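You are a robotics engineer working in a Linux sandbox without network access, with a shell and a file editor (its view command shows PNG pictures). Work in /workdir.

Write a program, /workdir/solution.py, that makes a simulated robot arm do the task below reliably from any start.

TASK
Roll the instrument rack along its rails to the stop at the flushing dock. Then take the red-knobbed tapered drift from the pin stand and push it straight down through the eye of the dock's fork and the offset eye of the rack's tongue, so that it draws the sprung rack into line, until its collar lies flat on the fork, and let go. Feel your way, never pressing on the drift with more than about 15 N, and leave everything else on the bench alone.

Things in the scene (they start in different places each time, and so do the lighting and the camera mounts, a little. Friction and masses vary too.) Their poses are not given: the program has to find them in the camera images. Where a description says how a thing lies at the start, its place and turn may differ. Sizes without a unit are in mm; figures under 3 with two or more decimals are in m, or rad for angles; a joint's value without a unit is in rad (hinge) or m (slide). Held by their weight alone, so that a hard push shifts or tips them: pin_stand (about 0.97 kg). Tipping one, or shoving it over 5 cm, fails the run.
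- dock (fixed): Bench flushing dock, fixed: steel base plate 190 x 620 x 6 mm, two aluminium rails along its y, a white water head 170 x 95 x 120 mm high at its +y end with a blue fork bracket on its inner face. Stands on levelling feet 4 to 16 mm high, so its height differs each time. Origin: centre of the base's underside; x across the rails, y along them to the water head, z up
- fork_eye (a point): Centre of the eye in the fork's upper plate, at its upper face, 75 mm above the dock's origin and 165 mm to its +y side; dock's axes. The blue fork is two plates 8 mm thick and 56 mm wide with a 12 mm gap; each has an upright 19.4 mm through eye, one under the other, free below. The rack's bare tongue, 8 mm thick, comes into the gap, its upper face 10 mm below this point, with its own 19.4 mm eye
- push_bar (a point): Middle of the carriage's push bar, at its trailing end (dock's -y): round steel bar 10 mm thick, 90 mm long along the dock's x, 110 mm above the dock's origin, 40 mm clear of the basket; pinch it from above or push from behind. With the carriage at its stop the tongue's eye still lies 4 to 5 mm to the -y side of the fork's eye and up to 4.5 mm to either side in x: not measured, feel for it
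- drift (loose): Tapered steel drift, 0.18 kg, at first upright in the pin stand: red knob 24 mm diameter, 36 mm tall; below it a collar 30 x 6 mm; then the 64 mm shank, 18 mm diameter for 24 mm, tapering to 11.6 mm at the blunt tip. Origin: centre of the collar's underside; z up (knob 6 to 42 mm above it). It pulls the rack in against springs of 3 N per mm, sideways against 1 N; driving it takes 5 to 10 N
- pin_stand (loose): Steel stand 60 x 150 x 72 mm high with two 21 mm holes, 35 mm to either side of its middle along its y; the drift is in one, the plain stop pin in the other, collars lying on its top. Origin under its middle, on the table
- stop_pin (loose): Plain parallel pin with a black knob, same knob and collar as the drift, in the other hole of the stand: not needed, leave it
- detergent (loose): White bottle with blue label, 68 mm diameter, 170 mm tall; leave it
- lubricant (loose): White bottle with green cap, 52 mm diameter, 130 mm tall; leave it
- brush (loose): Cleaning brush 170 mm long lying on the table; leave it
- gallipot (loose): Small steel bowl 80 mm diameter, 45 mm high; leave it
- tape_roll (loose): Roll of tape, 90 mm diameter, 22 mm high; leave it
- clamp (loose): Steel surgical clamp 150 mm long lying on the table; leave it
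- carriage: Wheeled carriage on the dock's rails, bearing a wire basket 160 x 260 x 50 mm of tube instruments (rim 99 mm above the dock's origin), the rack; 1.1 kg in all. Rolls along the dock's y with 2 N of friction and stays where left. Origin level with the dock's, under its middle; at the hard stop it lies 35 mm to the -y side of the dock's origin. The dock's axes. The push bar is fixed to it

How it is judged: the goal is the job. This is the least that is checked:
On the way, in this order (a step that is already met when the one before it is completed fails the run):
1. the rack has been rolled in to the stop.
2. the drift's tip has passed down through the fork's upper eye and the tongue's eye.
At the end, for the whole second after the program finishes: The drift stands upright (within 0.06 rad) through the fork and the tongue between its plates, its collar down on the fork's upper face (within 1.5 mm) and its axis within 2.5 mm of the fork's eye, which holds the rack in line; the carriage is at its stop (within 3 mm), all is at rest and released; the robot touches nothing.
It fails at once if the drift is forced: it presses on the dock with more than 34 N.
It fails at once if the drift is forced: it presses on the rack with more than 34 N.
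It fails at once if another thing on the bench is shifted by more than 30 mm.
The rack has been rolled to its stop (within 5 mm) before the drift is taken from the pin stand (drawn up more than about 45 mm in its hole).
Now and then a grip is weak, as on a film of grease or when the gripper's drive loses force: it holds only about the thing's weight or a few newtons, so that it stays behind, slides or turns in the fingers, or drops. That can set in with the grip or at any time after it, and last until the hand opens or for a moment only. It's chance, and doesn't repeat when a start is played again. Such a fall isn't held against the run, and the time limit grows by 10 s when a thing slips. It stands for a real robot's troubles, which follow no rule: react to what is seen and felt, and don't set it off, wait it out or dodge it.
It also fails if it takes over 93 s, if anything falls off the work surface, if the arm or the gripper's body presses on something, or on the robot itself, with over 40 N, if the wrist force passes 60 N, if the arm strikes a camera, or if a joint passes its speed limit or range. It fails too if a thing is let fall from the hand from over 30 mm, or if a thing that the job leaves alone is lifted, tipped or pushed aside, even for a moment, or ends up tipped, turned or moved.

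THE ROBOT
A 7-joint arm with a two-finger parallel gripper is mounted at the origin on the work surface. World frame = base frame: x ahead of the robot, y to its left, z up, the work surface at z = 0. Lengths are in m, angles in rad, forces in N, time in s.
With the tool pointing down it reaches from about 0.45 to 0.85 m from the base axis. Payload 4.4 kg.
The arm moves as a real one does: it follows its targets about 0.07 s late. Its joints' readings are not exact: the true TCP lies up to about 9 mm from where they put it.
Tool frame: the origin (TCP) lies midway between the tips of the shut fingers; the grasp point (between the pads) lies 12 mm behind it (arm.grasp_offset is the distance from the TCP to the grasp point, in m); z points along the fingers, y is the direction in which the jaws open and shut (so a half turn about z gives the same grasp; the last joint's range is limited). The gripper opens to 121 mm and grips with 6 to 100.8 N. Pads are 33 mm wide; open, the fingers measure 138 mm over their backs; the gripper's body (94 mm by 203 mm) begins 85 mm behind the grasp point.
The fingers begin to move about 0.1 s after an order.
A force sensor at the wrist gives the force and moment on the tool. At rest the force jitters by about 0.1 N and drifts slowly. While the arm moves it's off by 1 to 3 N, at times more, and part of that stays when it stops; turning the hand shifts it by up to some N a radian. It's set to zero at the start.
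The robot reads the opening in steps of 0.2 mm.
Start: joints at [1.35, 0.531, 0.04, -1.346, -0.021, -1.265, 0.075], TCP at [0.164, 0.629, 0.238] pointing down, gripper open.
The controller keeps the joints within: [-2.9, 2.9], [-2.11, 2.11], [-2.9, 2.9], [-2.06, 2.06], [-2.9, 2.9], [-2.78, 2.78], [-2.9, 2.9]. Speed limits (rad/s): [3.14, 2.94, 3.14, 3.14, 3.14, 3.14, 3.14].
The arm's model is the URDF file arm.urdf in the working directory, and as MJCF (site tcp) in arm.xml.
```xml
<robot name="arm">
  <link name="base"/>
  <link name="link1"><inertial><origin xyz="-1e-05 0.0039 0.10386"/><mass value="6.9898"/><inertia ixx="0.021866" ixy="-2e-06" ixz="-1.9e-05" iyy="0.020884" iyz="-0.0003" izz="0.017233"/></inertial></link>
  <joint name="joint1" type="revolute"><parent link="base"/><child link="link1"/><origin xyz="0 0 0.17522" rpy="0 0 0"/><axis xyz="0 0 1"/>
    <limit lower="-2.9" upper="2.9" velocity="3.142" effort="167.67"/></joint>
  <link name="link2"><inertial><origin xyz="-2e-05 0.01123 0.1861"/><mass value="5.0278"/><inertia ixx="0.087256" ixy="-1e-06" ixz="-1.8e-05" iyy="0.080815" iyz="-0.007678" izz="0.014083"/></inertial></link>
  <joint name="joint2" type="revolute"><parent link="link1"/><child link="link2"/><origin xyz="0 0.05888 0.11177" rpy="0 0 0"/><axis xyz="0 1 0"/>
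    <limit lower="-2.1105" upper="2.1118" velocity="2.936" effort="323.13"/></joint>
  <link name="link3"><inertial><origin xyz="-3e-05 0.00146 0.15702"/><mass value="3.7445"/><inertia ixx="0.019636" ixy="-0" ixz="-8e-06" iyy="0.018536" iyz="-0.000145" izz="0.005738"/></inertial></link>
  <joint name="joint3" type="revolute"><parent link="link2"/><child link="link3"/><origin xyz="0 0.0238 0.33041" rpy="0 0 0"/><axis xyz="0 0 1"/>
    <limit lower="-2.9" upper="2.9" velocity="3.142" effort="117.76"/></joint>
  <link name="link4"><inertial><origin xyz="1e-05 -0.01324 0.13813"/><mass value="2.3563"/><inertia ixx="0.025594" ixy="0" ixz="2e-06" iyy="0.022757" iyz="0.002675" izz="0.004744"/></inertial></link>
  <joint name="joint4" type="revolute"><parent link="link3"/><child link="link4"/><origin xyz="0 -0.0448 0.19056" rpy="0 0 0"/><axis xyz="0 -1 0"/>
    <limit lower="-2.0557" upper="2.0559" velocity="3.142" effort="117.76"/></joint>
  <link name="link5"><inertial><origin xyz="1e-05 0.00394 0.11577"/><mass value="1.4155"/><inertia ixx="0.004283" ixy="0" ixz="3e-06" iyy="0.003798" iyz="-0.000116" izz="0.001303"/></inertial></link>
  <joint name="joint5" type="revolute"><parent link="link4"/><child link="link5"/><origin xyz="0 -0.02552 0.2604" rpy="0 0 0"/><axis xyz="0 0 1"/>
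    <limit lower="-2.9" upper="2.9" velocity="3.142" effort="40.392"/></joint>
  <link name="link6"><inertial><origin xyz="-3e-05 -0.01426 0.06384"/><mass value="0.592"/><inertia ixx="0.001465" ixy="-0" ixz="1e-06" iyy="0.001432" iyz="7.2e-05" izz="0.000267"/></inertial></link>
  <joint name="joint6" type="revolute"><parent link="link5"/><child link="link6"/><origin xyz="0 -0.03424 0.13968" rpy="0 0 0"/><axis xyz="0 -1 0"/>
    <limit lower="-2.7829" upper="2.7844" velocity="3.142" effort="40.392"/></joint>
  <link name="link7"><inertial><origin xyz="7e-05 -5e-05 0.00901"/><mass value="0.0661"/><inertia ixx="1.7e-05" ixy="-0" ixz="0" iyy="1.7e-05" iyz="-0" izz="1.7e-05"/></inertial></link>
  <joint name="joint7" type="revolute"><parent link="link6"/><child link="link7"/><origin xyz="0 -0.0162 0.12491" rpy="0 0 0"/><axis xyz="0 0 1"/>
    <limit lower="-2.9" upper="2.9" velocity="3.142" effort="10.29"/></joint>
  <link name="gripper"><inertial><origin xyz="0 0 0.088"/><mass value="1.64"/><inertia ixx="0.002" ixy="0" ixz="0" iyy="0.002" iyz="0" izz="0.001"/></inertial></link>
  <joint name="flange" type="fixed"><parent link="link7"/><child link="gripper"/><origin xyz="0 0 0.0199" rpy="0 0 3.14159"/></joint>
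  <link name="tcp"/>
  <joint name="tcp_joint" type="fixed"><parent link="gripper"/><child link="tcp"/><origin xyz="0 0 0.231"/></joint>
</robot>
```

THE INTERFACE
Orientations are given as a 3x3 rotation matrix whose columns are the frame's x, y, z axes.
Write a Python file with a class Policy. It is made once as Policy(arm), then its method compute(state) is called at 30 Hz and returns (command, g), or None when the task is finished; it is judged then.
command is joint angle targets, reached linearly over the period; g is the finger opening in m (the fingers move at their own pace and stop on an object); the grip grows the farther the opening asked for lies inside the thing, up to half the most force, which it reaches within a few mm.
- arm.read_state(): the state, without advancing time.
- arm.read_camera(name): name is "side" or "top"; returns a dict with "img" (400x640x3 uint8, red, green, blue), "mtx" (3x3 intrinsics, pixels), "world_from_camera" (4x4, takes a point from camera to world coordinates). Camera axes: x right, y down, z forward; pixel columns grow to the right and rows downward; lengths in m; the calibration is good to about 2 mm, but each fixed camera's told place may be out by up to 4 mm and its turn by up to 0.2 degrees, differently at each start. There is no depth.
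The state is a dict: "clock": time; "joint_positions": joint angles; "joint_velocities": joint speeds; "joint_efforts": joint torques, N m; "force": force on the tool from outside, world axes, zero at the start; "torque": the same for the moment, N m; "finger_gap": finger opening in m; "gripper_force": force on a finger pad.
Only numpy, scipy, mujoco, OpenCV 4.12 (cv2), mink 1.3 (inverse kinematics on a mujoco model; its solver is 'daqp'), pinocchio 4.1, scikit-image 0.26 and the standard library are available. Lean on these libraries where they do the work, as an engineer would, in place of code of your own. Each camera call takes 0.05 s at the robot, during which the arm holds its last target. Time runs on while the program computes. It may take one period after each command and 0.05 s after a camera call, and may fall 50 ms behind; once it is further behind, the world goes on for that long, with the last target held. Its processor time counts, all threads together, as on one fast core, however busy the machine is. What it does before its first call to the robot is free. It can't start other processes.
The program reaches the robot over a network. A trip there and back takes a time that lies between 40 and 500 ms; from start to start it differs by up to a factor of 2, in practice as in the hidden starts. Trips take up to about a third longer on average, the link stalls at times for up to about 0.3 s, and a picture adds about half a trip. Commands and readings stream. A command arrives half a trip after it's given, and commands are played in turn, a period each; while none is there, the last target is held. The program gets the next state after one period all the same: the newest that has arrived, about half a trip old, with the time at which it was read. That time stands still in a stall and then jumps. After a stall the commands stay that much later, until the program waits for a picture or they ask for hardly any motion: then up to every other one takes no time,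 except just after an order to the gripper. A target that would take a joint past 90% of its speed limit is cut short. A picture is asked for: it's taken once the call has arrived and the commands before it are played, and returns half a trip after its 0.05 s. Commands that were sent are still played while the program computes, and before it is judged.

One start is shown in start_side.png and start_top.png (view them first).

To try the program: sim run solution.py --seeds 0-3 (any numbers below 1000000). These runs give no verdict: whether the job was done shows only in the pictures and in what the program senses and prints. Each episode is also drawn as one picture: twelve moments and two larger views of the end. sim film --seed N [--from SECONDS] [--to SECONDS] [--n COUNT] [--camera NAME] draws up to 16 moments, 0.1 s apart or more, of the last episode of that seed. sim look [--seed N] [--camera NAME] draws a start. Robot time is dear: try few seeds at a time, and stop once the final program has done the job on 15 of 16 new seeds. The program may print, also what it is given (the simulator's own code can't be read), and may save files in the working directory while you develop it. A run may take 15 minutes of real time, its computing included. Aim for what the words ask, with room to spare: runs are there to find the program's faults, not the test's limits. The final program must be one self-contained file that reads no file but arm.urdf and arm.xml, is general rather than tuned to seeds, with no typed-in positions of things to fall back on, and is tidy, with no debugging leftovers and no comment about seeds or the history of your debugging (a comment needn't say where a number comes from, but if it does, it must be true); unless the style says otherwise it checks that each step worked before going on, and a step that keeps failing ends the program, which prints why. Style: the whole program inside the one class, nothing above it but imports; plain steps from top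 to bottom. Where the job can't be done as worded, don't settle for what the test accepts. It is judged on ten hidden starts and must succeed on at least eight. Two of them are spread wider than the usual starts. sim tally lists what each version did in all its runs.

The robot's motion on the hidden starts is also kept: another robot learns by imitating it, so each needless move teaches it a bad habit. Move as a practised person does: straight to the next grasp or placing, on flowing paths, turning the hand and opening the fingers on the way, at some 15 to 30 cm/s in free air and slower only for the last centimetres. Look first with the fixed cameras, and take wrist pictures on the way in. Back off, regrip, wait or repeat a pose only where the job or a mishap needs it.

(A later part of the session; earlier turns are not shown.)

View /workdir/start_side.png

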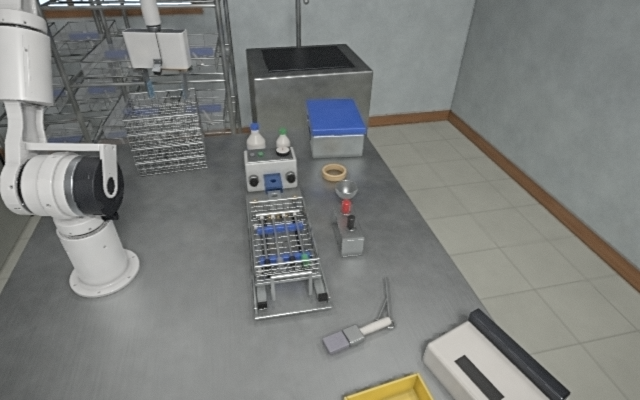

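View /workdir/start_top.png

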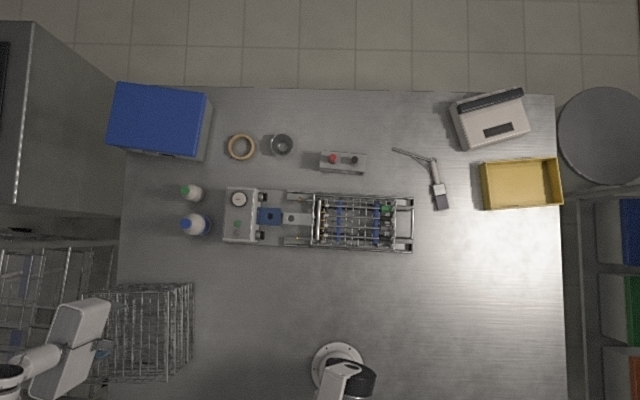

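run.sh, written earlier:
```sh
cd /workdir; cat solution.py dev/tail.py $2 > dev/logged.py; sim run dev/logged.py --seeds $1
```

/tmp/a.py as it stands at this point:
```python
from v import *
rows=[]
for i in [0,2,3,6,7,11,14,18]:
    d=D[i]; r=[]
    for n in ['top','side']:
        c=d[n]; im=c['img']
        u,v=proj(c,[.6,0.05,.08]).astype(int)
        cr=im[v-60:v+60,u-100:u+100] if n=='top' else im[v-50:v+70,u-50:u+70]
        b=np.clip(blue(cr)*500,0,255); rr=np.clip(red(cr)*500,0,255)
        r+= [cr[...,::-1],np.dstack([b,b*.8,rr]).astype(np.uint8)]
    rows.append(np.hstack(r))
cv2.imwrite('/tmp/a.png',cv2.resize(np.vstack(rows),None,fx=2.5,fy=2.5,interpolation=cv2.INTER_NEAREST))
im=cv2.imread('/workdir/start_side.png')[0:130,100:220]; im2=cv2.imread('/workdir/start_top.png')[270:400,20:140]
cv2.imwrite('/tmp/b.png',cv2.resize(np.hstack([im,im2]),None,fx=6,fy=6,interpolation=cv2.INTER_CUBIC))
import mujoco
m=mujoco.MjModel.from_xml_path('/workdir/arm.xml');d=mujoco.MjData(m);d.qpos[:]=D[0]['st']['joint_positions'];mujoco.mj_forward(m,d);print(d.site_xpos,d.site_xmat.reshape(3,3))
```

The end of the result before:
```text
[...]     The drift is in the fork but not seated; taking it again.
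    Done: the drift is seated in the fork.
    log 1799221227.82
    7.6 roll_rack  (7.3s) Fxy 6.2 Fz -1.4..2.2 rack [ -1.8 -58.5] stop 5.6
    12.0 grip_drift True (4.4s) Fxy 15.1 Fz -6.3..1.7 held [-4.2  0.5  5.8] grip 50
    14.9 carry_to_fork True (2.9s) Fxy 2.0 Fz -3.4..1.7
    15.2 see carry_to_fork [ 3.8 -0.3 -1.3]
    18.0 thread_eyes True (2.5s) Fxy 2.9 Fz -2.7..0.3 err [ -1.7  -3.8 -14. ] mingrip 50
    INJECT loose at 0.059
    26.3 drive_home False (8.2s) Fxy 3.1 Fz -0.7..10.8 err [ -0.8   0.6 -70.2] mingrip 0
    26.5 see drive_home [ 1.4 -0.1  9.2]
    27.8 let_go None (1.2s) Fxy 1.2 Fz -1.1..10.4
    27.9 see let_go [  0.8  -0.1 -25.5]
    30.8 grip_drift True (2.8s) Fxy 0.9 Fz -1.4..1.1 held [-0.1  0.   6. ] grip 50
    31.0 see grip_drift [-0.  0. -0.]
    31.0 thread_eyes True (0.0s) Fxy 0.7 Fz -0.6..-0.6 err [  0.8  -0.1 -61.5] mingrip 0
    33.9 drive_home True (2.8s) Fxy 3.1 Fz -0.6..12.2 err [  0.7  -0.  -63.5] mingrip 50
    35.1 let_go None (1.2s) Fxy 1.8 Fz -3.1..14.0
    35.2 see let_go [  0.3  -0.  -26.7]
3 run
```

```bash
cd /workdir; sed -n 1,400p solution.py; awk 'length>110' solution.py
```

```text
import cv2
import mink
import mujoco
import numpy as np
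from scipy.interpolate import BSpline


class Policy:
    """Rolls the rack to its stop, then draws it into line with the tapered drift.

    The job is a generator: each `yield` sends the present hand goal, hand yaw and
    finger opening for one control period. Units are m, rad, N and s.
    """

    DT = 1 / 30
    UP = np.array([0.0, 0.0, 1.0])
    TRIES = 4

    # Dock and rack. Places are in the dock's axes, from the fork's eye.
    EYE_HEIGHTS = (0.079, 0.091)
    EYE_RADIUS = 0.0097
    FORK_CENTRE = np.array([0.0, 0.003, 0.0])
    FORK_SIZE = (0.056, 0.076)
    RAIL_ENDS = np.array([[-0.074, -0.464, -0.05], [0.074, -0.464, -0.05]])
    STRIPS_AT_STOP = np.array([0.0, -0.2205, -0.005])   # midway between the blue strips
    STRIP_SIZE = (0.125, 0.016)
    STRIP_SPACING = 0.12
    HAND_AT_STOP = np.array([0.0, -0.405, 0.013])       # shut fingers behind the push bar
    TONGUE_DEPTH = 0.010
    TONGUE_OFFSET = 0.0045

    # Drift. Its place is the middle of its knob.
    KNOB_RADIUS = 0.012
    KNOB_LENGTH = 0.036
    KNOB_OVER_COLLAR = 0.024
    SHANK = 0.064
    STAND_HEIGHT = 0.072
    DRIFT_WEIGHT = 1.8

    # Hand.
    SHUT, GRIPPING, OPEN = 0.002, 0.016, 0.054
    GRIP_BELOW_KNOB = 0.006
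    FIRM_GRIP = 20.0
    MOST_PUSH = 15.0

    class Failure(Exception):
        """A step that can't be made to work."""

    def __init__(self, arm):
        self.arm = arm
        self.model = mujoco.MjModel.from_xml_path("arm.xml")
        self.data = mujoco.MjData(self.model)
        self.config = mink.Configuration(self.model)
        self.reach = mink.FrameTask("tcp", "site", position_cost=1.0, orientation_cost=0.08)
        self.posture = mink.PostureTask(self.model, cost=[0, 0, 0.005, 0, 0, 0, 0])
        self.limits = [mink.ConfigurationLimit(self.model, min_distance_from_limits=0.015)]
        self.clock = None
        self.stale_ticks = 0
        self.steps = self.job()

    def compute(self, state):
        self.sense(state)
        try:
            next(self.steps)
        except StopIteration:
            return None
        except self.Failure as reason:
            print(f"Stopped: {reason}")
            return None
        return self.joint_targets(), self.opening

    # ------------------------------------------------------------------ the job

    def job(self):
        self.start()
        self.survey()
        way_out = yield from self.roll_rack()

        knob, in_fork = self.knob_in_stand, False
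        for _ in range(self.TRIES):
            holding = yield from self.grip_drift(knob, way_out)
            if holding and not in_fork:
                holding = yield from self.carry_to_fork()
            seated = holding and (yield from self.insert_drift())
            yield from self.let_go()
            knob, in_fork = self.find_drift()
            if seated and in_fork and knob[2] - self.KNOB_OVER_COLLAR - self.eye[2] < 0.007:
                print("Done: the drift is seated in the fork.")
                return
            print(f"The drift is in the {'fork but not seated' if in_fork else 'stand'}; taking it again.")
            way_out = []
        raise self.Failure("the drift would not go home")

    def start(self):
        self.config.update(self.joints)
        self.posture.set_target(self.joints)
        jaw = self.data.site("tcp").xmat.reshape(3, 3)[:, 1]
        self.goal = self.tcp
        self.yaw = np.arctan2(jaw[1], jaw[0])
        self.opening = self.gap

    def survey(self):
        """Find the dock, the rack and the drift in one picture from each camera."""
        top, side = self.look("top"), self.look("side")
        strips, yaw = self.find_strips(top)
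        eye = self.find_fork(top, strips, self.axes(yaw))

        # The black ends of the rails give the dock's turn more exactly.
        dark = -np.log(top["img"].mean(axis=2) + 10)
        ends = [self.match(top, dark, self.disc(eye + self.axes(yaw) @ end, 0.01), 0.02, self.UP)[0]
                for end in self.RAIL_ENDS]
        along = eye - np.mean(ends, axis=0)
        self.dock_yaw = np.arctan2(-along[0], along[1])
        self.dock = self.axes(self.dock_yaw)

        # The eye's height follows from where the side camera sees it: a dark spot, narrower
        # than the dark front of the fork.
        dark = cv2.morphologyEx(-np.log(side["img"][..., 2] + 10.0), cv2.MORPH_TOPHAT, np.ones((1, 13)))
        seen, _ = self.match(side, dark, self.disc(eye, self.EYE_RADIUS), 0.016, self.UP)
        rays = [self.ray(top, eye), self.ray(side, seen)]
        rise = (seen - eye)[1] / (rays[0][1] / rays[0][2] - rays[1][1] / rays[1][2])
        rise = np.clip(eye[2] + rise, *self.EYE_HEIGHTS) - eye[2]
        self.eye = eye + rays[0] / rays[0][2] * rise
        self.rack = self.rack_offset(top, strips)

        # The cameras disagree by some mm: side pictures are shifted to agree at the eye.
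        self.side_shift = self.project(side, seen) - self.project(side, self.eye)
        towards_camera = -self.ray(side, self.eye)
        self.drift_yaw = np.arctan2(towards_camera[0], -towards_camera[1])
        self.knob_in_stand = self.find_red_knob(top)
        seen = self.see_knob(side, self.knob_in_stand, 0.02)
        self.stand_from_side = self.knob_in_stand if seen is None else seen

    def roll_rack(self):
        """Push the bar from behind with shut fingers until the stop is felt and seen.

        Gives the via points that lead clear of the bar.
        """
        along = self.dock[:, 1]
        stop = self.eye + self.dock @ self.HAND_AT_STOP
        touch = stop + along * self.rack[1]
        behind = touch - along * 0.035
        path = [self.eye + self.UP * 0.18, behind + self.UP * 0.13, behind, touch, stop - along * 0.013]
        yield from self.travel(path, yaw=self.dock_yaw, opening=self.SHUT, end_speed=0.015,
                               slow_end=(0.01 - self.rack[1], 0.08))
        for push in (6.5, 12.0, 18.0):
            deadline = self.clock + 5
            while -self.force @ along < push and (self.goal - stop) @ along < 0.025 and self.clock < deadline:
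                self.creep(along * 0.015, lead=0.003 + push / 3000)
                yield
            short = -self.rack_offset(self.look("top"), self.eye + self.dock @ self.STRIPS_AT_STOP)[1]
            if -self.force @ along > push and short < 0.006:
                back = self.tcp - along * 0.012
                return [back, back + self.UP * 0.09]
        raise self.Failure(f"the rack stays {short * 1000:.0f} mm short of its stop")

    def grip_drift(self, knob, way_out):
        """Come down round the knob and shut the fingers, yielding to the one that touches first."""
        grasp = knob - self.UP * self.GRIP_BELOW_KNOB
        lead_in = way_out + [grasp + self.UP * 0.1] if way_out else []
        path = lead_in + [grasp + self.UP * 0.045, grasp]
        if not (yield from self.travel(path, yaw=self.drift_yaw, opening=self.OPEN, slow_end=(0.035, 0.09))):
            return False
        yield from self.wait(0.1)

        jaw = self.axes(self.yaw)[:, 0]
        unloaded, off_centre, deadline = self.force, None, self.clock + 3
        while self.grip_force < self.FIRM_GRIP and self.clock < deadline:
            push = (self.force - unloaded) @ jaw
            if off_centre is not None:
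                step = np.clip(off_centre, -0.025 * self.DT, 0.025 * self.DT)
                self.goal, off_centre = self.goal + jaw * step, off_centre - step
            elif self.grip_force < 0.1:
                unloaded = 0.8 * unloaded + 0.2 * self.force
            elif abs(push) > 0.3:
                off_centre = np.sign(push) * max(self.gap / 2 - self.KNOB_RADIUS, 0)
            pace = 0.016 if 0.022 < self.opening < 0.04 else 0.04
            if self.stale_ticks < 2:
                self.opening = max(self.GRIPPING, self.opening - pace * self.DT)
            yield
        self.opening = self.GRIPPING
        yield from self.wait(0.1)
        self.knob_from_tcp = knob - self.tcp
        self.unloaded = unloaded - self.UP * self.DRIFT_WEIGHT
        return self.holding() and self.grip_force > self.FIRM_GRIP

    def carry_to_fork(self):
        """Draw the drift out of the stand and bring its tip over the eye; False if it is lost."""
        over = self.tcp_over_eye()
        path = [self.goal + self.UP * 0.07, self.goal + self.UP * 0.15,
                over + self.UP * 0.075, over + self.UP * 0.022]
        yield from self.travel(path, slow_start=(0.03, 0.08), slow_end=(0.015, 0.08),
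                               until=lambda: not self.holding())
        return self.holding()

    def insert_drift(self):
        """Thread the held drift and drive it home; False if it must be gripped anew."""
        tongue = self.dock @ [np.clip(self.rack[0], -self.TONGUE_OFFSET, self.TONGUE_OFFSET),
                              -self.TONGUE_OFFSET, 0]
        for attempt in range(self.TRIES):
            yield from self.sight_drift()
            if not self.holding() or (attempt and self.depth() > 0.025):
                return False
            if self.depth() < -0.006:
                self.unloaded = self.force
                aim = self.tcp_over_eye() + 0.15 * tongue
                yield from self.travel([aim + self.UP * 0.008, aim + self.UP * 0.004], speed=0.06,
                                       end_speed=0.008, until=lambda: self.load()[2] > 5)
            if (yield from self.thread_eyes(np.arctan2(tongue[1], tongue[0]))):
                if (yield from self.drive_home()):
                    return True
            elif self.holding():
                yield from self.travel([self.goal + self.UP * (self.depth() + 0.02)], speed=0.08)
        raise self.Failure("the drift's tip does not find the eyes")

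    def sight_drift(self):
        """Correct the knob's place in the hand by where the side camera sees it against the eye."""
        yield from self.wait(0.1)
        side = self.look("side")
        expected = self.tcp + self.knob_from_tcp
        knob = self.see_knob(side, expected, 0.03)
        if knob is not None:
            self.knob_from_tcp = self.knob_from_tcp + (knob - expected) * [0.7, 0.7, 1.0]

    def thread_eyes(self, to_tongue):
        """Feel the tip through the fork's eye and into the tongue's, which lies off towards to_tongue."""
        on_fork = on_tongue = 0.0
        deadline = self.clock + 14
        while self.holding() and self.clock < deadline:
            # What bears on the tip, apart from rubbing on the eye's wall.
            bearing = self.load()[2] - 0.5 * np.linalg.norm(self.load()[:2])
            depth, resting = self.depth(), bearing > 2.0
            if depth > self.TONGUE_DEPTH + (0.012 if resting else 0.004):
                return True
            if depth > self.TONGUE_DEPTH / 2 and (resting or on_tongue):
                # On the tongue: sweep to and fro along the wall of the fork's eye.
                on_tongue += self.DT * resting
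                swing = min(0.6 * on_tongue, 2.2) * np.sin(1.3 * on_tongue)
                slide = self.heading(to_tongue + swing) * (0.006 if resting else 0.002)
            elif resting:
                # On the fork: spiral outwards.
                on_fork += self.DT
                slide = self.heading(to_tongue + np.pi / 2 + 4.2 * np.sqrt(on_fork)) * 0.008
            elif 0.0025 < depth < self.TONGUE_DEPTH + 0.001:
                # Inside the fork's eye: lean towards the tongue's.
                slide = self.heading(to_tongue) * 0.004
            else:
                slide = np.zeros(3)
            self.press(slide, max(0.0004 * (3.5 - bearing), -0.003) if resting else 0.008)
            yield
        return False

    def drive_home(self):
        """Press the drift down, giving way sideways, until its collar is felt on the fork.

        False if it sticks, or if the hand sinks too far because the knob slides in the fingers.
        """
        smoothed = driving = 0.0
        deepest, moved_at = self.depth(), self.clock
        while self.holding() and self.clock < moved_at + 2 and deepest < self.SHANK + 0.006:
            to_go = self.SHANK - self.depth()
            push = self.load()[2] - self.DRIFT_WEIGHT
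            smoothed += 0.2 * (push - smoothed)
            if to_go > 0.005:
                driving = max(driving, smoothed)
            seating = np.clip(driving + 2.8, self.MOST_PUSH - 2, self.MOST_PUSH)
            if to_go < 0.005 and push > seating - 0.5:
                return True
            if self.depth() > deepest + 0.0003:
                deepest, moved_at = self.depth(), self.clock
            # The arm is stiff and answers late, so the collar lands slowly.
            landing = min(0.0003 * (seating - push), 0.003)
            speed = np.clip(1.6 * (to_go - 0.0012), landing, 0.02)
            self.press(np.zeros(3), min(speed, 0.002 * (self.MOST_PUSH - push)))
            yield
        return False

    def let_go(self):
        """Open the fingers and rise clear of the knob."""
        self.goal = self.tcp if self.holding() else self.goal
        self.opening = self.OPEN
        deadline = self.clock + 2
        while self.gap < self.OPEN - 0.015:
            if self.clock > deadline:
                raise self.Failure("the fingers do not open")
            yield
        clear = self.eye[2] + 0.11
        if self.goal[2] < clear:
            yield from self.travel([np.append(self.goal[:2], clear)], speed=0.2)

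    def find_drift(self):
        """Where the drift stands now, and whether that is in the fork."""
        side = self.look("side")
        seated = self.eye + self.UP * self.KNOB_OVER_COLLAR
        knob = self.see_knob(side, seated + self.UP * 0.028, 0.04)
        if knob is not None and np.linalg.norm((knob - seated)[:2]) < 0.01 and knob[2] > seated[2] - 0.008:
            return knob, True
        knob = self.see_knob(side, self.knob_in_stand, 0.03)
        if knob is not None and abs(knob[2] - self.stand_from_side[2]) < 0.008:
            return self.knob_in_stand + (knob - self.stand_from_side) * [1, 1, 0], False
        raise self.Failure("the drift has fallen and stands neither in the fork nor in the stand")

    # ------------------------------------------------------------------ sensing

    def sense(self, state):
        self.stale_ticks = self.stale_ticks + 1 if state["clock"] == self.clock else 0
        self.clock = state["clock"]
        self.joints = np.array(state["joint_positions"])
        self.force = np.array(state["force"])
        self.gap = state["finger_gap"]
        self.grip_force = state["gripper_force"]
        self.data.qpos[:] = self.joints
        mujoco.mj_kinematics(self.model, self.data)
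        self.tcp = self.data.site("tcp").xpos.copy()

    def look(self, camera):
        picture = self.arm.read_camera(camera)
        self.sense(self.arm.read_state())
        return picture

    def holding(self):
        return 0.02 < self.gap < 0.032

    def load(self):
        """The force on the held drift, its weight apart."""
        return self.force - self.unloaded

    def tcp_over_eye(self):
        """Where the hand is when the drift's tip is at the centre of the fork's eye."""
        return self.eye + self.UP * (self.SHANK + self.KNOB_OVER_COLLAR) - self.knob_from_tcp

    def depth(self):
        """How far the drift's tip is below the fork's upper face."""
        return self.tcp_over_eye()[2] - self.tcp[2]

    # ------------------------------------------------------------------ moving

    def joint_targets(self):
        jaw, ahead, _ = self.axes(self.yaw).T
        hand = mink.SO3.from_matrix(np.column_stack([ahead, jaw, -self.UP]))
        self.reach.set_target(mink.SE3.from_rotation_and_translation(hand, self.goal))
        for _ in range(2):
            velocity = mink.solve_ik(self.config, [self.reach, self.posture], self.DT, "daqp",
                                     damping=1e-6, limits=self.limits)
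            self.config.integrate_inplace(velocity, self.DT)
        return self.config.q.copy()

    def wait(self, seconds):
        for _ in range(round(seconds / self.DT)):
            yield

    def travel(self, via, yaw=None, opening=None, speed=0.29, end_speed=0.0,
               slow_start=(0, 0), slow_end=(0, 0), until=lambda: False):
        """Flow past the via points to the last one, turning the hand and moving the fingers on the way.

        slow_start and slow_end are (length, speed). The move breaks off, giving False, when until()
        is true or when the hand meets something in the slow end.
        """
        points = np.array([self.goal, *via])
        degree = min(2, len(via))
        knots = np.r_[np.zeros(degree), np.linspace(0, 1, len(points) - degree + 1), np.ones(degree)]
        curve = BSpline(knots, points, degree)(np.linspace(0, 1, 300))
        chords = np.diff(curve, axis=0)
        lengths = np.linalg.norm(chords, axis=1) + 1e-9
        covered = np.r_[0, np.cumsum(lengths)]
        bend = np.linalg.norm(np.diff(chords / lengths[:, None], axis=0), axis=1) / lengths[1:]

        # Speed limits along the curve, eased so as to accelerate and brake gently.
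        limit = np.r_[0, np.minimum(speed, np.sqrt(0.7 / (bend + 1e-6))), end_speed]
        for distance, (length, slow) in ((covered, slow_start), (covered[-1] - covered, slow_end)):
            limit = np.where(distance < length, np.minimum(limit, slow), limit)
        speeds = np.sqrt(np.min(limit ** 2 + 2 * 0.5 * np.abs(covered[:, None] - covered), axis=1))
        times = np.r_[0, np.cumsum(2 * lengths / (speeds[1:] + speeds[:-1]))]

        first = np.array([self.yaw, self.opening])
        last = np.array([self.yaw if yaw is None else yaw, self.opening if opening is None else opening])
        for time in np.linspace(0, times[-1], int(times[-1] / self.DT) + 2)[1:]:
            if until():
                return False
            if np.linalg.norm(self.tcp - points[-1]) < slow_end[0] and np.linalg.norm(self.force) > 12:
                self.goal = self.tcp
                return False
            self.goal = np.array([np.interp(time, times, axis) for axis in curve.T])
            share = min(1.0, time / times[-1] / 0.7)
            self.yaw, self.opening = first + (last - first) * share ** 2 * (3 - 2 * share)
            yield
        return True

    def creep(self, velocity, lead):
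        """Advance the goal, unless the readings have stalled or the hand lags by more than lead."""
        lagging = (self.goal - self.tcp) @ velocity > lead * np.linalg.norm(velocity)
        if self.stale_ticks < 2 and not lagging:
            self.goal = self.goal + velocity * self.DT

    def press(self, slide, sink):
        """Move the held drift sideways and down, giving way to sideways force."""
        sideways = self.load() * [1, 1, 0]
        sideways *= max(0.0, 1 - 0.4 / (np.linalg.norm(sideways) + 1e-9))
        self.creep(slide + 0.0016 * sideways, lead=0.004)
        self.creep(-self.UP * sink, lead=0.0025 + 0.12 * abs(sink))
        centre, score = self.match(top, self.blueness(top), self.plate(guess, dock, self.FORK_SIZE), 0.07, self.UP)
        return np.vstack([self.disc(centre - half, self.KNOB_RADIUS), self.disc(centre + half, self.KNOB_RADIUS)])
```

```bash
cd /workdir; sim run solution.py --seeds 2000-2007 | grep -v printed
```

```text
seed 2000: ran (25.97 s, 0.12 s of it while the program computed)
  peaks (forces smoothed over 0.04 s; joint_speed as a share of its limit): {'wrist_N': 14.29, 'joint_speed': 0.22}
    Done: the drift is seated in the fork.
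seed 2001: ran (26.92 s, 0.1 s of it while the program computed)
  peaks (forces smoothed over 0.04 s; joint_speed as a share of its limit): {'wrist_N': 13.38, 'joint_speed': 0.26}
    Done: the drift is seated in the fork.
seed 2002: ran (23.19 s, 0.14 s of it while the program computed)
  peaks (forces smoothed over 0.04 s; joint_speed as a share of its limit): {'wrist_N': 13.95, 'joint_speed': 0.21}
    Done: the drift is seated in the fork.
seed 2003: ran (25.47 s, 0.11 s of it while the program computed)
  peaks (forces smoothed over 0.04 s; joint_speed as a share of its limit): {'wrist_N': 12.78, 'joint_speed': 0.26}
    Done: the drift is seated in the fork.
seed 2004: ran (39.96 s, 0.1 s of it while the program computed)
  peaks (forces smoothed over 0.04 s; joint_speed as a share of its limit): {'wrist_N': 15.32, 'joint_speed': 0.26}
    The drift is in the fork but not seated; taking it again.
    Done: the drift is seated in the fork.
seed 2005: ran (26.72 s, 0.11 s of it while the program computed)
  peaks (forces smoothed over 0.04 s; joint_speed as a share of its limit): {'wrist_N': 13.3, 'joint_speed': 0.25}
    Done: the drift is seated in the fork.
seed 2006: ran (29.6 s, 0.08 s of it while the program computed)
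  peaks (forces smoothed over 0.04 s; joint_speed as a share of its limit): {'wrist_N': 13.98, 'joint_speed': 0.22}
    Done: the drift is seated in the fork.
seed 2007: ran (29.64 s, 0.09 s of it while the program computed)
  peaks (forces smoothed over 0.04 s; joint_speed as a share of its limit): {'wrist_N': 13.69, 'joint_speed': 0.23}
    The drift is in the stand; taking it again.
    Done: the drift is seated in the fork.
seed 2000 drawn, picture: /workdir/pics/film_58_2000.png
seed 2001 drawn, picture: /workdir/pics/film_58_2001.png
seed 2002 drawn, picture: /workdir/pics/film_58_2002.png
seed 2003 drawn, picture: /workdir/pics/film_58_2003.png
seed 2004 drawn, picture: /workdir/pics/film_58_2004.png
seed 2005 drawn, picture: /workdir/pics/film_58_2005.png
seed 2006 drawn, picture: /workdir/pics/film_58_2006.png
seed 2007 drawn, picture: /workdir/pics/film_58_2007.png
8 run
```

```bash
cd /workdir; sim film --seed 2004 --from 16 --to 40 --n 16 --camera side; sim film --seed 2007 --from 10 --to 18 --n 16 --camera side; sim run solution.py --seeds 2008-2015 | grep -v -e printed -e drawn; ls -t pics | head -12
```

View /workdir/pics/film_58_2004.png

```text
picture: /workdir/pics/part_0_2004.png
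picture: /workdir/pics/part_1_2007.png
seed 2008: ran (28.97 s, 0.14 s of it while the program computed)
  peaks (forces smoothed over 0.04 s; joint_speed as a share of its limit): {'wrist_N': 13.53, 'joint_speed': 0.27}
    Done: the drift is seated in the fork.
seed 2009: ran (24.72 s, 0.11 s of it while the program computed)
  peaks (forces smoothed over 0.04 s; joint_speed as a share of its limit): {'wrist_N': 14.11, 'joint_speed': 0.24}
    Done: the drift is seated in the fork.
seed 2010: ran (26.67 s, 0.14 s of it while the program computed)
  peaks (forces smoothed over 0.04 s; joint_speed as a share of its limit): {'wrist_N': 13.59, 'joint_speed': 0.23}
    Done: the drift is seated in the fork.
seed 2011: ran (27.08 s, 0.12 s of it while the program computed)
  peaks (forces smoothed over 0.04 s; joint_speed as a share of its limit): {'wrist_N': 17.24, 'joint_speed': 0.26}
    Done: the drift is seated in the fork.
seed 2012: ran (26.71 s, 0.07 s of it while the program computed)
  peaks (forces smoothed over 0.04 s; joint_speed as a share of its limit): {'wrist_N': 13.49, 'joint_speed': 0.24}
    Done: the drift is seated in the fork.
seed 2013: ran (28.04 s, 0.09 s of it while the program computed)
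  peaks (forces smoothed over 0.04 s; joint_speed as a share of its limit): {'wrist_N': 14.47, 'joint_speed': 0.26}
    Done: the drift is seated in the fork.
seed 2014: ran (26.49 s, 0.11 s of it while the program computed)
  peaks (forces smoothed over 0.04 s; joint_speed as a share of its limit): {'wrist_N': 13.68, 'joint_speed': 0.23}
    Done: the drift is seated in the fork.
seed 2015: ran (25.12 s, 0.09 s of it while the program computed)
  peaks (forces smoothed over 0.04 s; joint_speed as a share of its limit): {'wrist_N': 13.54, 'joint_speed': 0.26}
    Done: the drift is seated in the fork.
8 run
film_66_2015.png
film_66_2014.png
film_66_2013.png
film_66_2012.png
film_66_2011.png
film_66_2010.png
film_66_2009.png
film_66_2008.png
part_1_2007.png
part_0_2004.png
film_58_2007.png
film_58_2006.png
```

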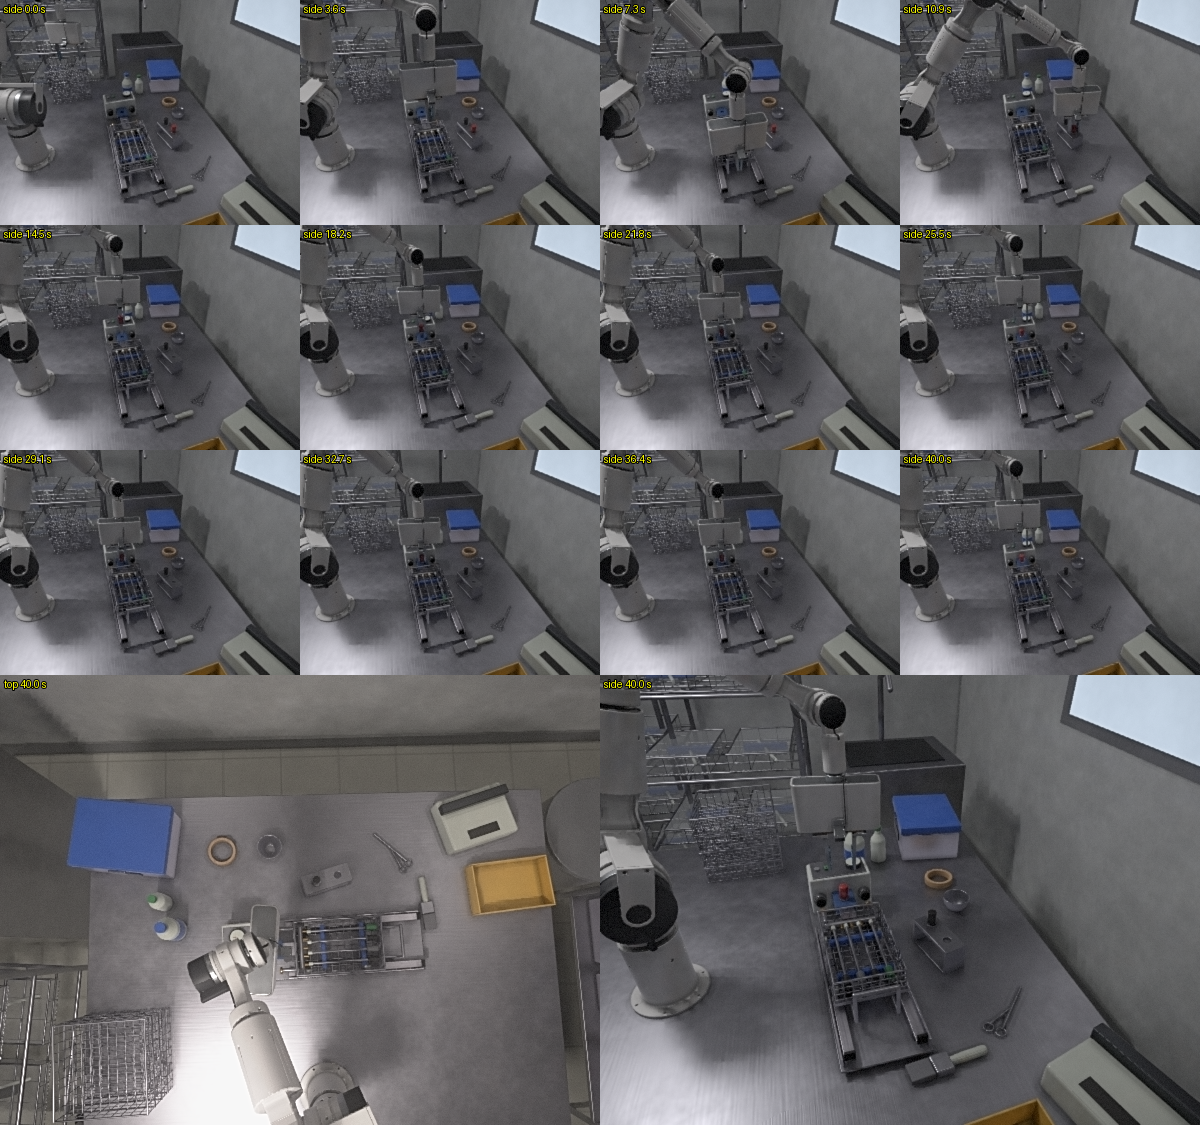

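```bash
cd /workdir; python - <<'E'
import cv2,glob,numpy as np
T=[]
for f in sorted(glob.glob('pics/film_*_20??.png'),key=lambda f:f[-8:]):
    im=cv2.imread(f); c=cv2.resize(im[675+150:675+330,600+170:600+370],None,fx=2.4,fy=2.4,interpolation=cv2.INTER_CUBIC)
    cv2.putText(c,f[-8:-4],(5,20),0,.7,(0,255,255),2); T.append(c)
cv2.imwrite('/tmp/a.png',np.vstack([np.hstack(T[i:i+4]) for i in range(0,16,4)]))
E
sim tally | tail -15
```

View /tmp/a.png

View /workdir/pics/part_0_2004.png

View /workdir/pics/part_1_2007.png

```text
version 1, grab.py: 2 runs, on seeds 0-1; peak wrist force 0 N, highest fall 0 mm, largest shift of a thing to be left alone 0 mm
version 2, grab.py: 18 runs, on seeds 2-19; peak wrist force 0 N, highest fall 0 mm, largest shift of a thing to be left alone 0 mm
version 3, dev/proto.py: 2 runs, on seeds 0-1; peak wrist force 15 N, highest fall 0 mm, largest shift of a thing to be left alone 3 mm
version 4, dev/logged.py: 4 runs, on seeds 0-3; peak wrist force 22 N, highest fall 0 mm, largest shift of a thing to be left alone 0 mm
version 5, dev/logged.py: 8 runs, on seeds 4-11; peak wrist force 16 N, highest fall 0 mm, largest shift of a thing to be left alone 0 mm
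version 6, dev/logged.py: 5 runs, on seeds 7-11; peak wrist force 16 N, highest fall 0 mm, largest shift of a thing to be left alone 0 mm
version 7, dev/logged.py: 8 runs, on seeds 100-107; peak wrist force 18 N, highest fall 0 mm, largest shift of a thing to be left alone 0 mm
version 8, dev/logged.py: 3 runs, on seeds 105-107; peak wrist force 18 N, highest fall 0 mm, largest shift of a thing to be left alone 0 mm
version 9, solution.py as it stands: 16 runs, on seeds 2000-2015; peak wrist force 17 N, highest fall 0 mm, largest shift of a thing to be left alone 0 mm
```

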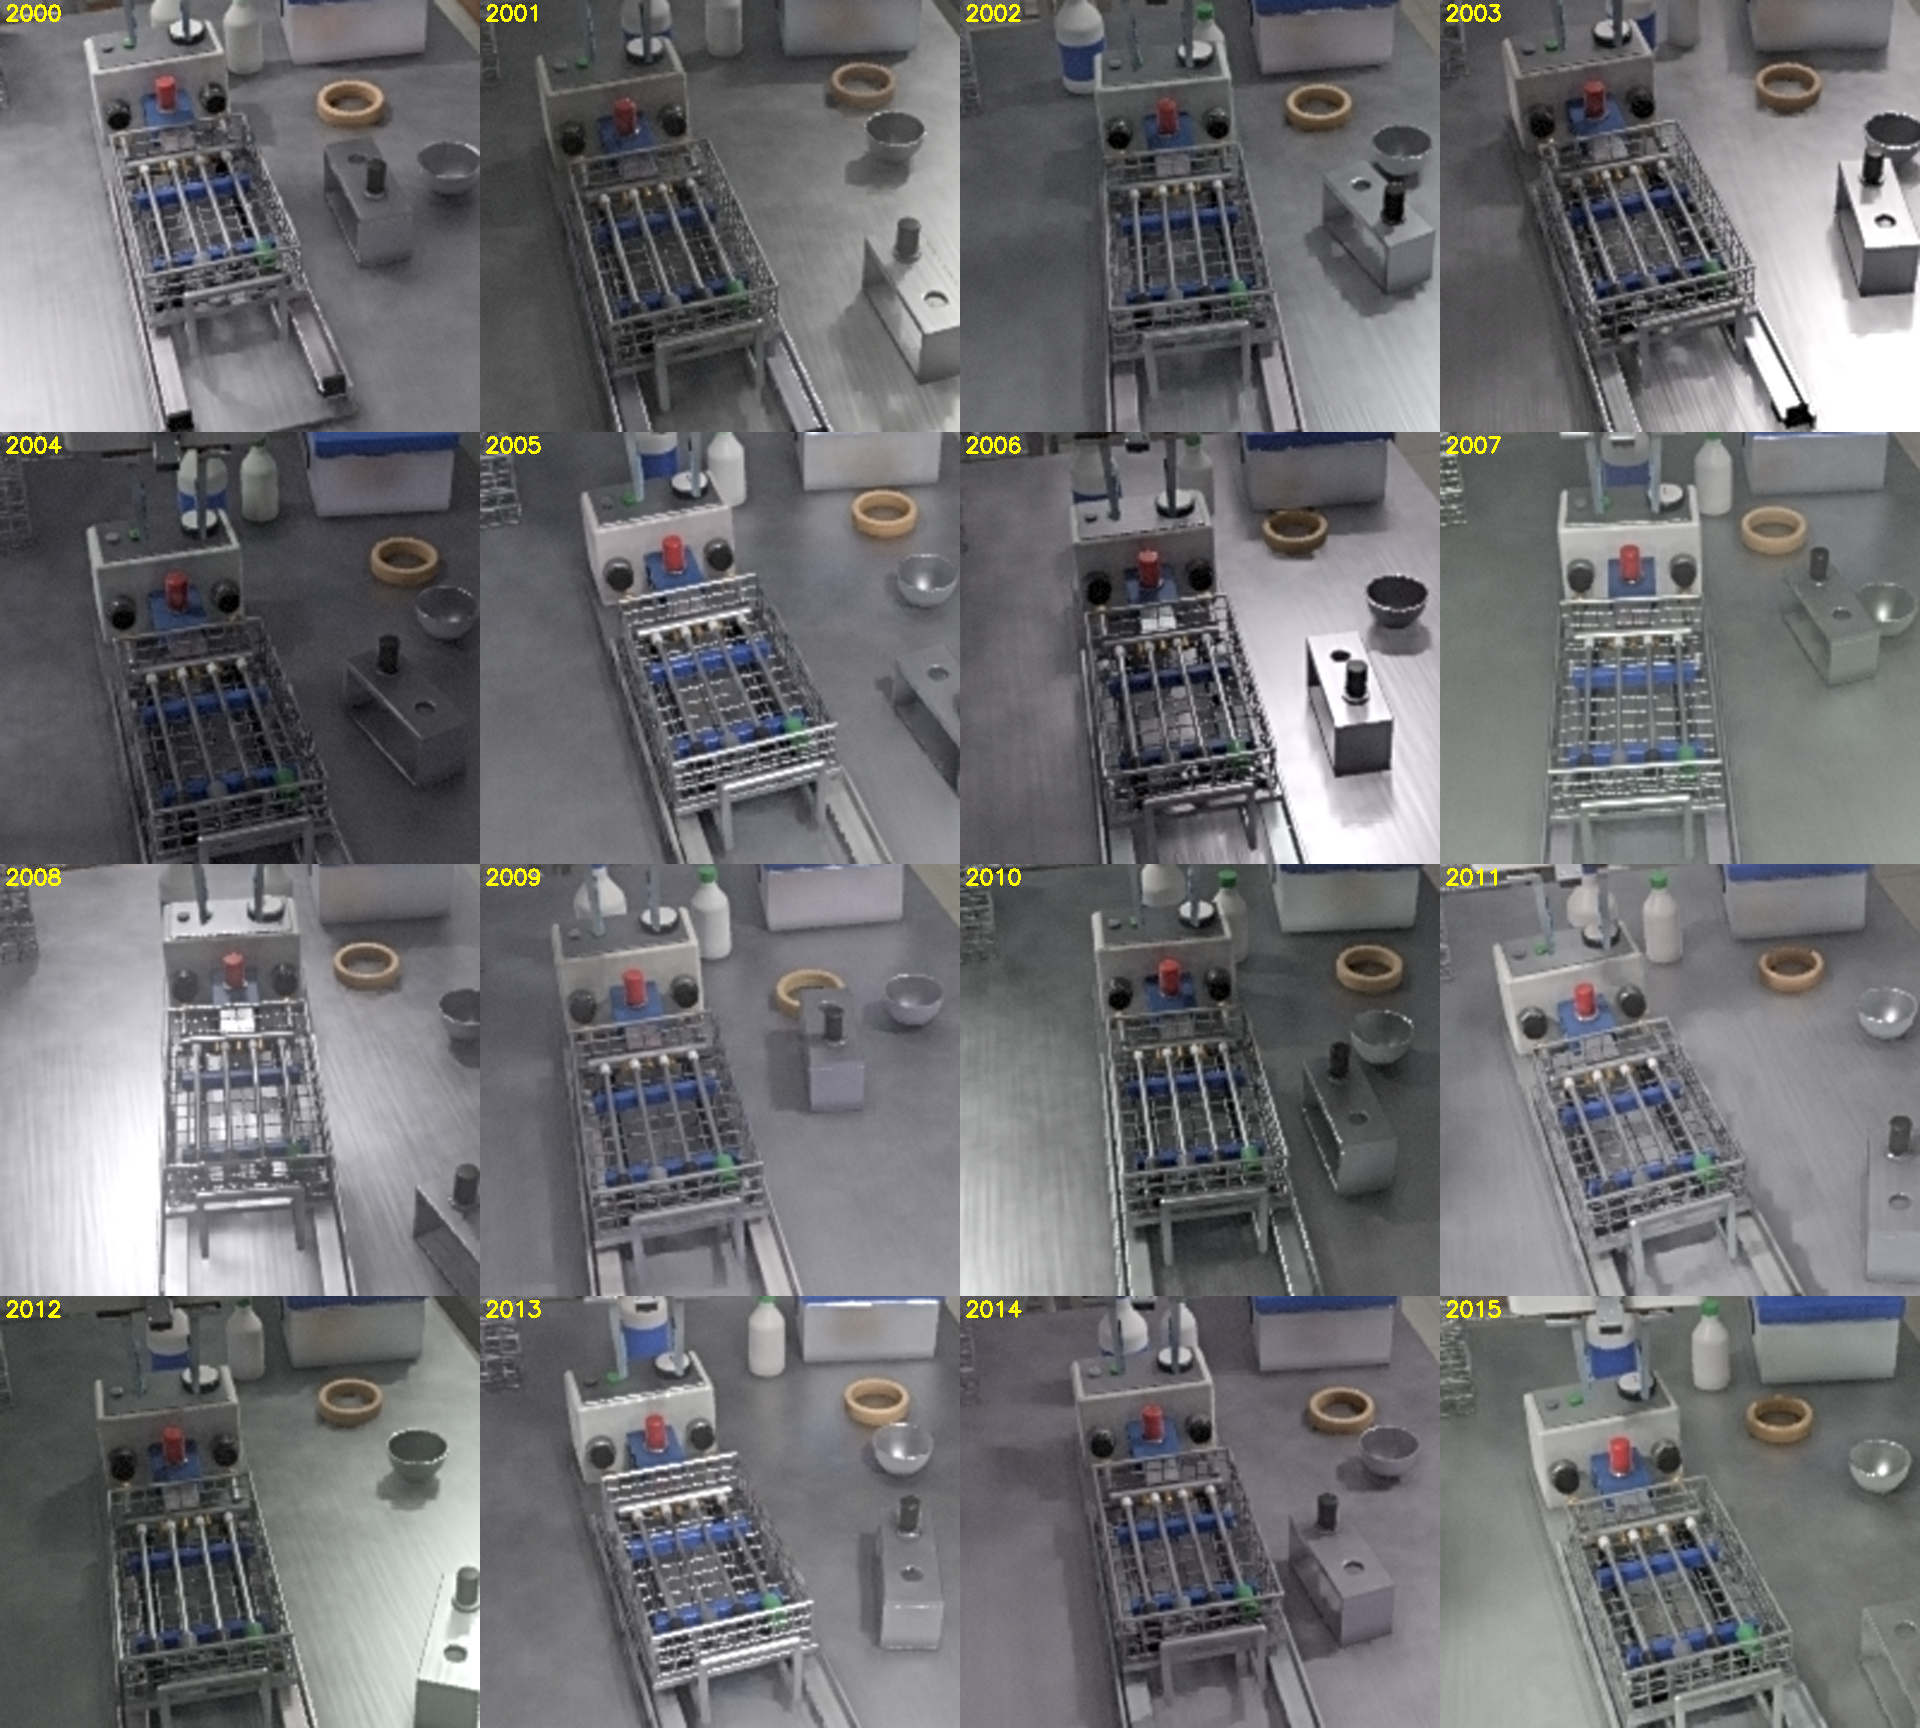

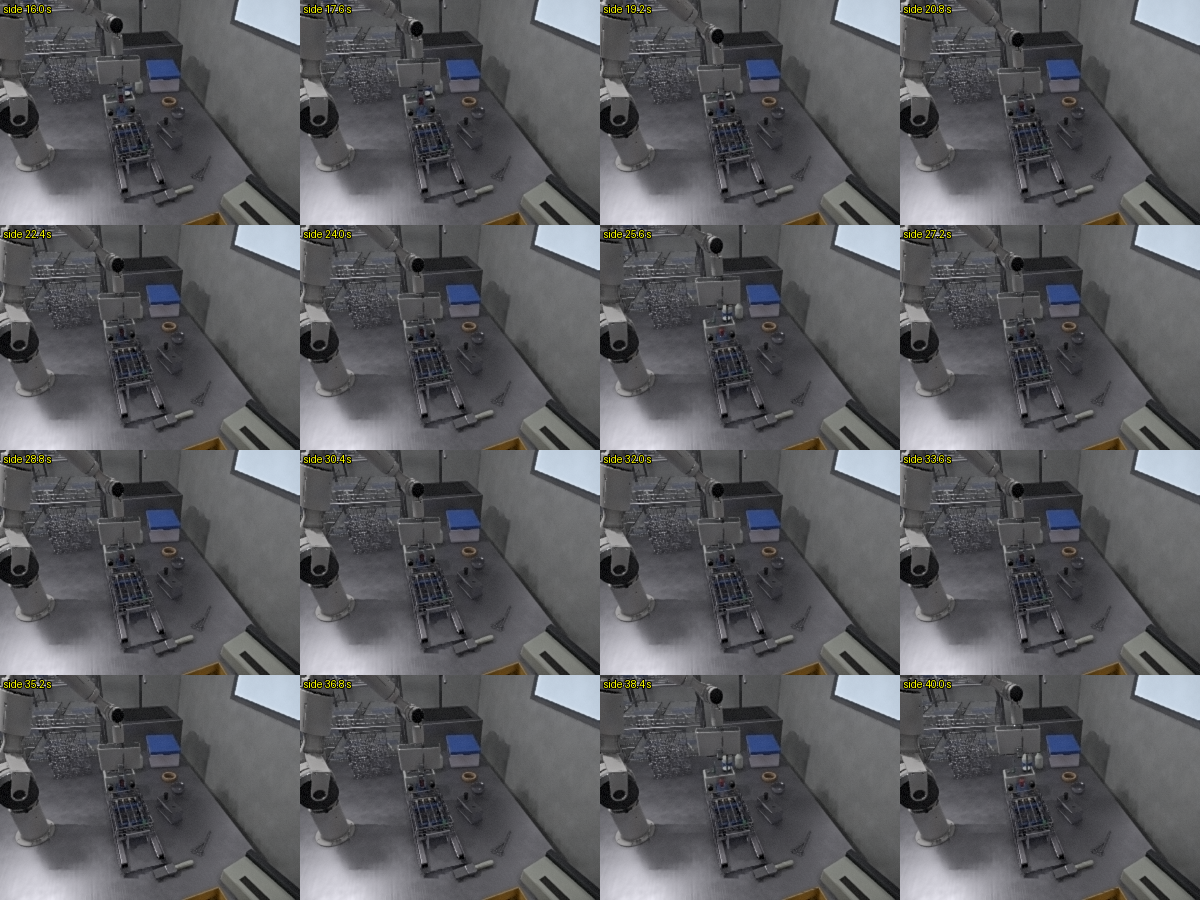

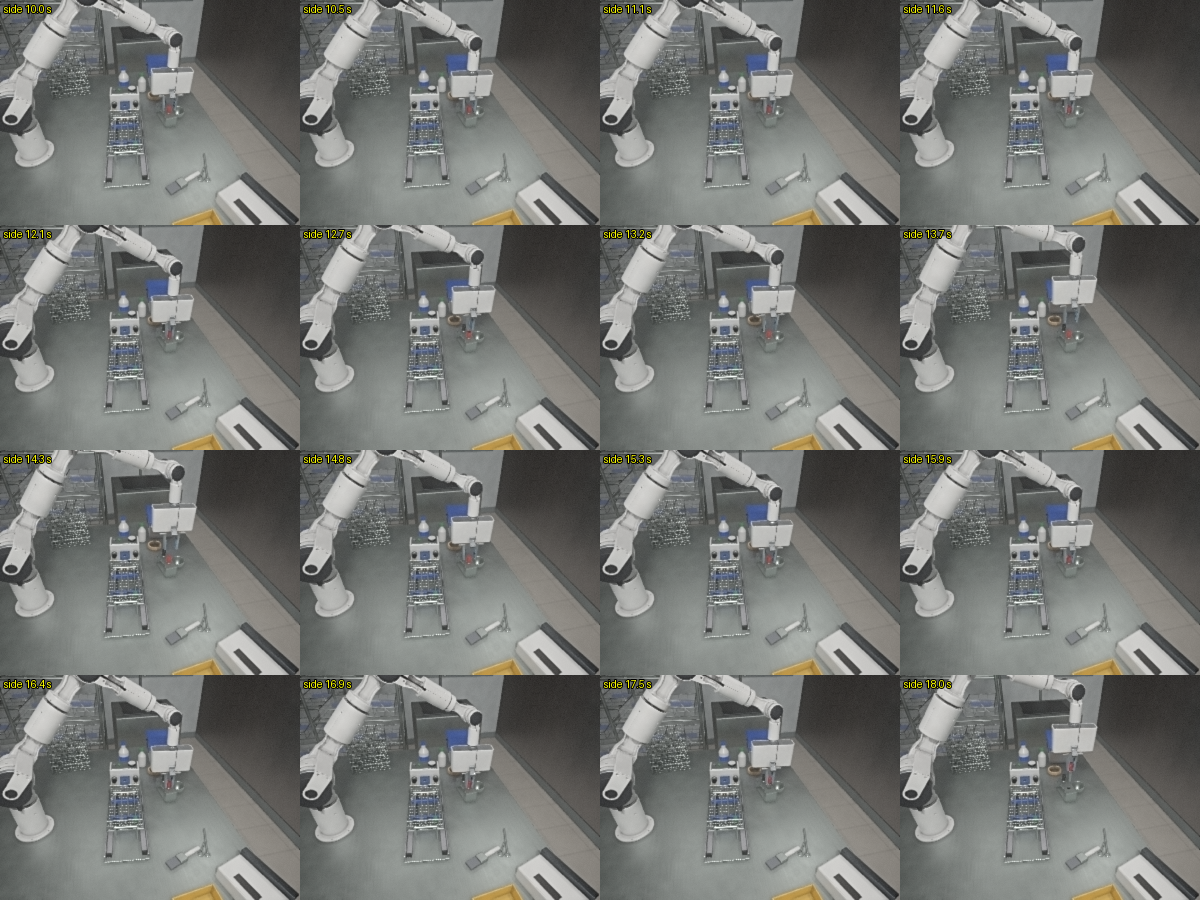

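```bash
cd /workdir; bash dev/run.sh 2004 | grep -v -e drawn -e printed; f=$(ls logs | sort | tail -1); cd /tmp; python l.py ${f%.pkl} 18 40 12
```

```text
seed 2004: ran (27.03 s, 0.06 s of it while the program computed)
  peaks (forces smoothed over 0.04 s; joint_speed as a share of its limit): {'wrist_N': 15.51, 'joint_speed': 0.26}
    Done: the drift is seated in the fork.
    log 1799221828.04
    7.2 roll_rack  (6.9s) Fxy 6.2 Fz -2.1..2.0 rack [ -0.6 -57.6] stop -0.8
    11.7 grip_drift True (4.5s) Fxy 14.4 Fz -7.3..5.8 held [-2.2  0.2  5.2] grip 50
    14.4 carry_to_fork True (2.7s) Fxy 2.8 Fz -3.7..5.1
    14.7 see carry_to_fork [ 0.8 -0.1 -2.3]
    17.5 thread_eyes True (2.4s) Fxy 2.0 Fz -2.8..-0.1 err [ -0.2  -4.6 -14.3] mingrip 50
    24.4 drive_home True (6.9s) Fxy 2.5 Fz -0.4..13.0 err [  1.   -0.9 -64.2] mingrip 50
    25.6 let_go None (1.2s) Fxy 2.0 Fz -1.6..13.8
    25.7 see let_go [  0.5  -0.  -26.1]
1 run
drive_ 18.32 [ 437.7  155.3  141.6] [ 0.0  0.2 -3.0] [ 0.6  1.2  1.1] 16.0 23.0 50.4 d 29.5
drive_ 18.73 [ 438.1  156.1  133.7] [-0.2  0.0 -2.9] [ 0.4  1.9  6.4] 16.0 23.0 50.4 d 37.5
drive_ 19.12 [ 438.2  156.8  127.2] [-0.2  0.1 -2.3] [ 0.1  1.2  8.7] 16.0 23.0 50.4 d 43.9
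drive_ 19.52 [ 438.2  157.0  122.5] [-0.2  0.1 -2.0] [-0.3  0.3 10.6] 16.0 23.0 50.4 d 48.6
drive_ 19.92 [ 438.1  157.1  118.8] [-0.3  0.1 -2.1] [-0.2  0.2  9.9] 16.0 23.0 50.4 d 52.3
drive_ 20.32 [ 438.1  157.1  114.8] [-0.3  0.1 -1.8] [-0.2  0.6 10.5] 16.0 23.0 50.4 d 56.3
drive_ 20.73 [ 438.1  157.1  111.4] [-0.3  0.1 -1.3] [-0.0  0.1 10.9] 16.0 23.0 50.4 d 59.7
drive_ 21.12 [ 438.1  157.0  109.7] [-0.3  0.2 -0.9] [-0.1 -0.3 11.1] 16.0 23.0 50.4 d 61.4
drive_ 21.52 [ 438.1  157.0  108.9] [-0.4  0.1 -0.7] [-0.0 -0.5 11.1] 16.0 23.0 50.4 d 62.2
drive_ 21.93 [ 438.1  157.0  108.6] [-0.4  0.1 -0.7] [-0.3 -0.3 11.1] 16.0 23.0 50.4 d 62.5
drive_ 22.32 [ 438.1  157.0  108.3] [-0.4  0.0 -0.7] [ 0.0 -0.5 11.0] 16.0 23.0 50.4 d 62.8
drive_ 22.73 [ 438.1  157.0  108.0] [-0.4 -0.0 -0.7] [ 0.1 -0.4 10.7] 16.0 23.0 50.4 d 63.1
drive_ 23.12 [ 438.1  157.0  107.8] [-0.4 -0.0 -0.7] [ 0.1 -0.3 11.3] 16.0 23.0 50.4 d 63.4
drive_ 23.52 [ 438.1  157.0  107.4] [-0.4 -0.1 -0.7] [-0.1 -0.2 11.5] 16.0 23.0 50.4 d 63.7
drive_ 23.93 [ 438.1  157.0  107.1] [-0.3 -0.2 -0.7] [ 0.1 -0.4 10.8] 16.0 23.0 50.4 d 64.0
drive_ 24.32 [ 438.1  157.0  107.0] [-0.4 -0.2 -0.7] [-0.4 -0.4 12.9] 16.0 23.0 50.4 d 64.2
let_go 24.73 [ 437.8  156.9  106.6] [ 0.3  0.1  0.7] [-0.1 -0.1 -0.0] 54.0 40.9 0.0 d 64.6
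let_go 25.12 [ 437.2  157.0  126.5] [ 1.0 -0.0 25.0] [ 0.1 -0.4 -1.5] 54.0 54.0 0.0 d 44.6
let_go 25.52 [ 438.4  157.6  189.3] [-0.3 -0.6  6.4] [-0.1  0.1  0.7] 54.0 54.0 0.0 d -18.2
```

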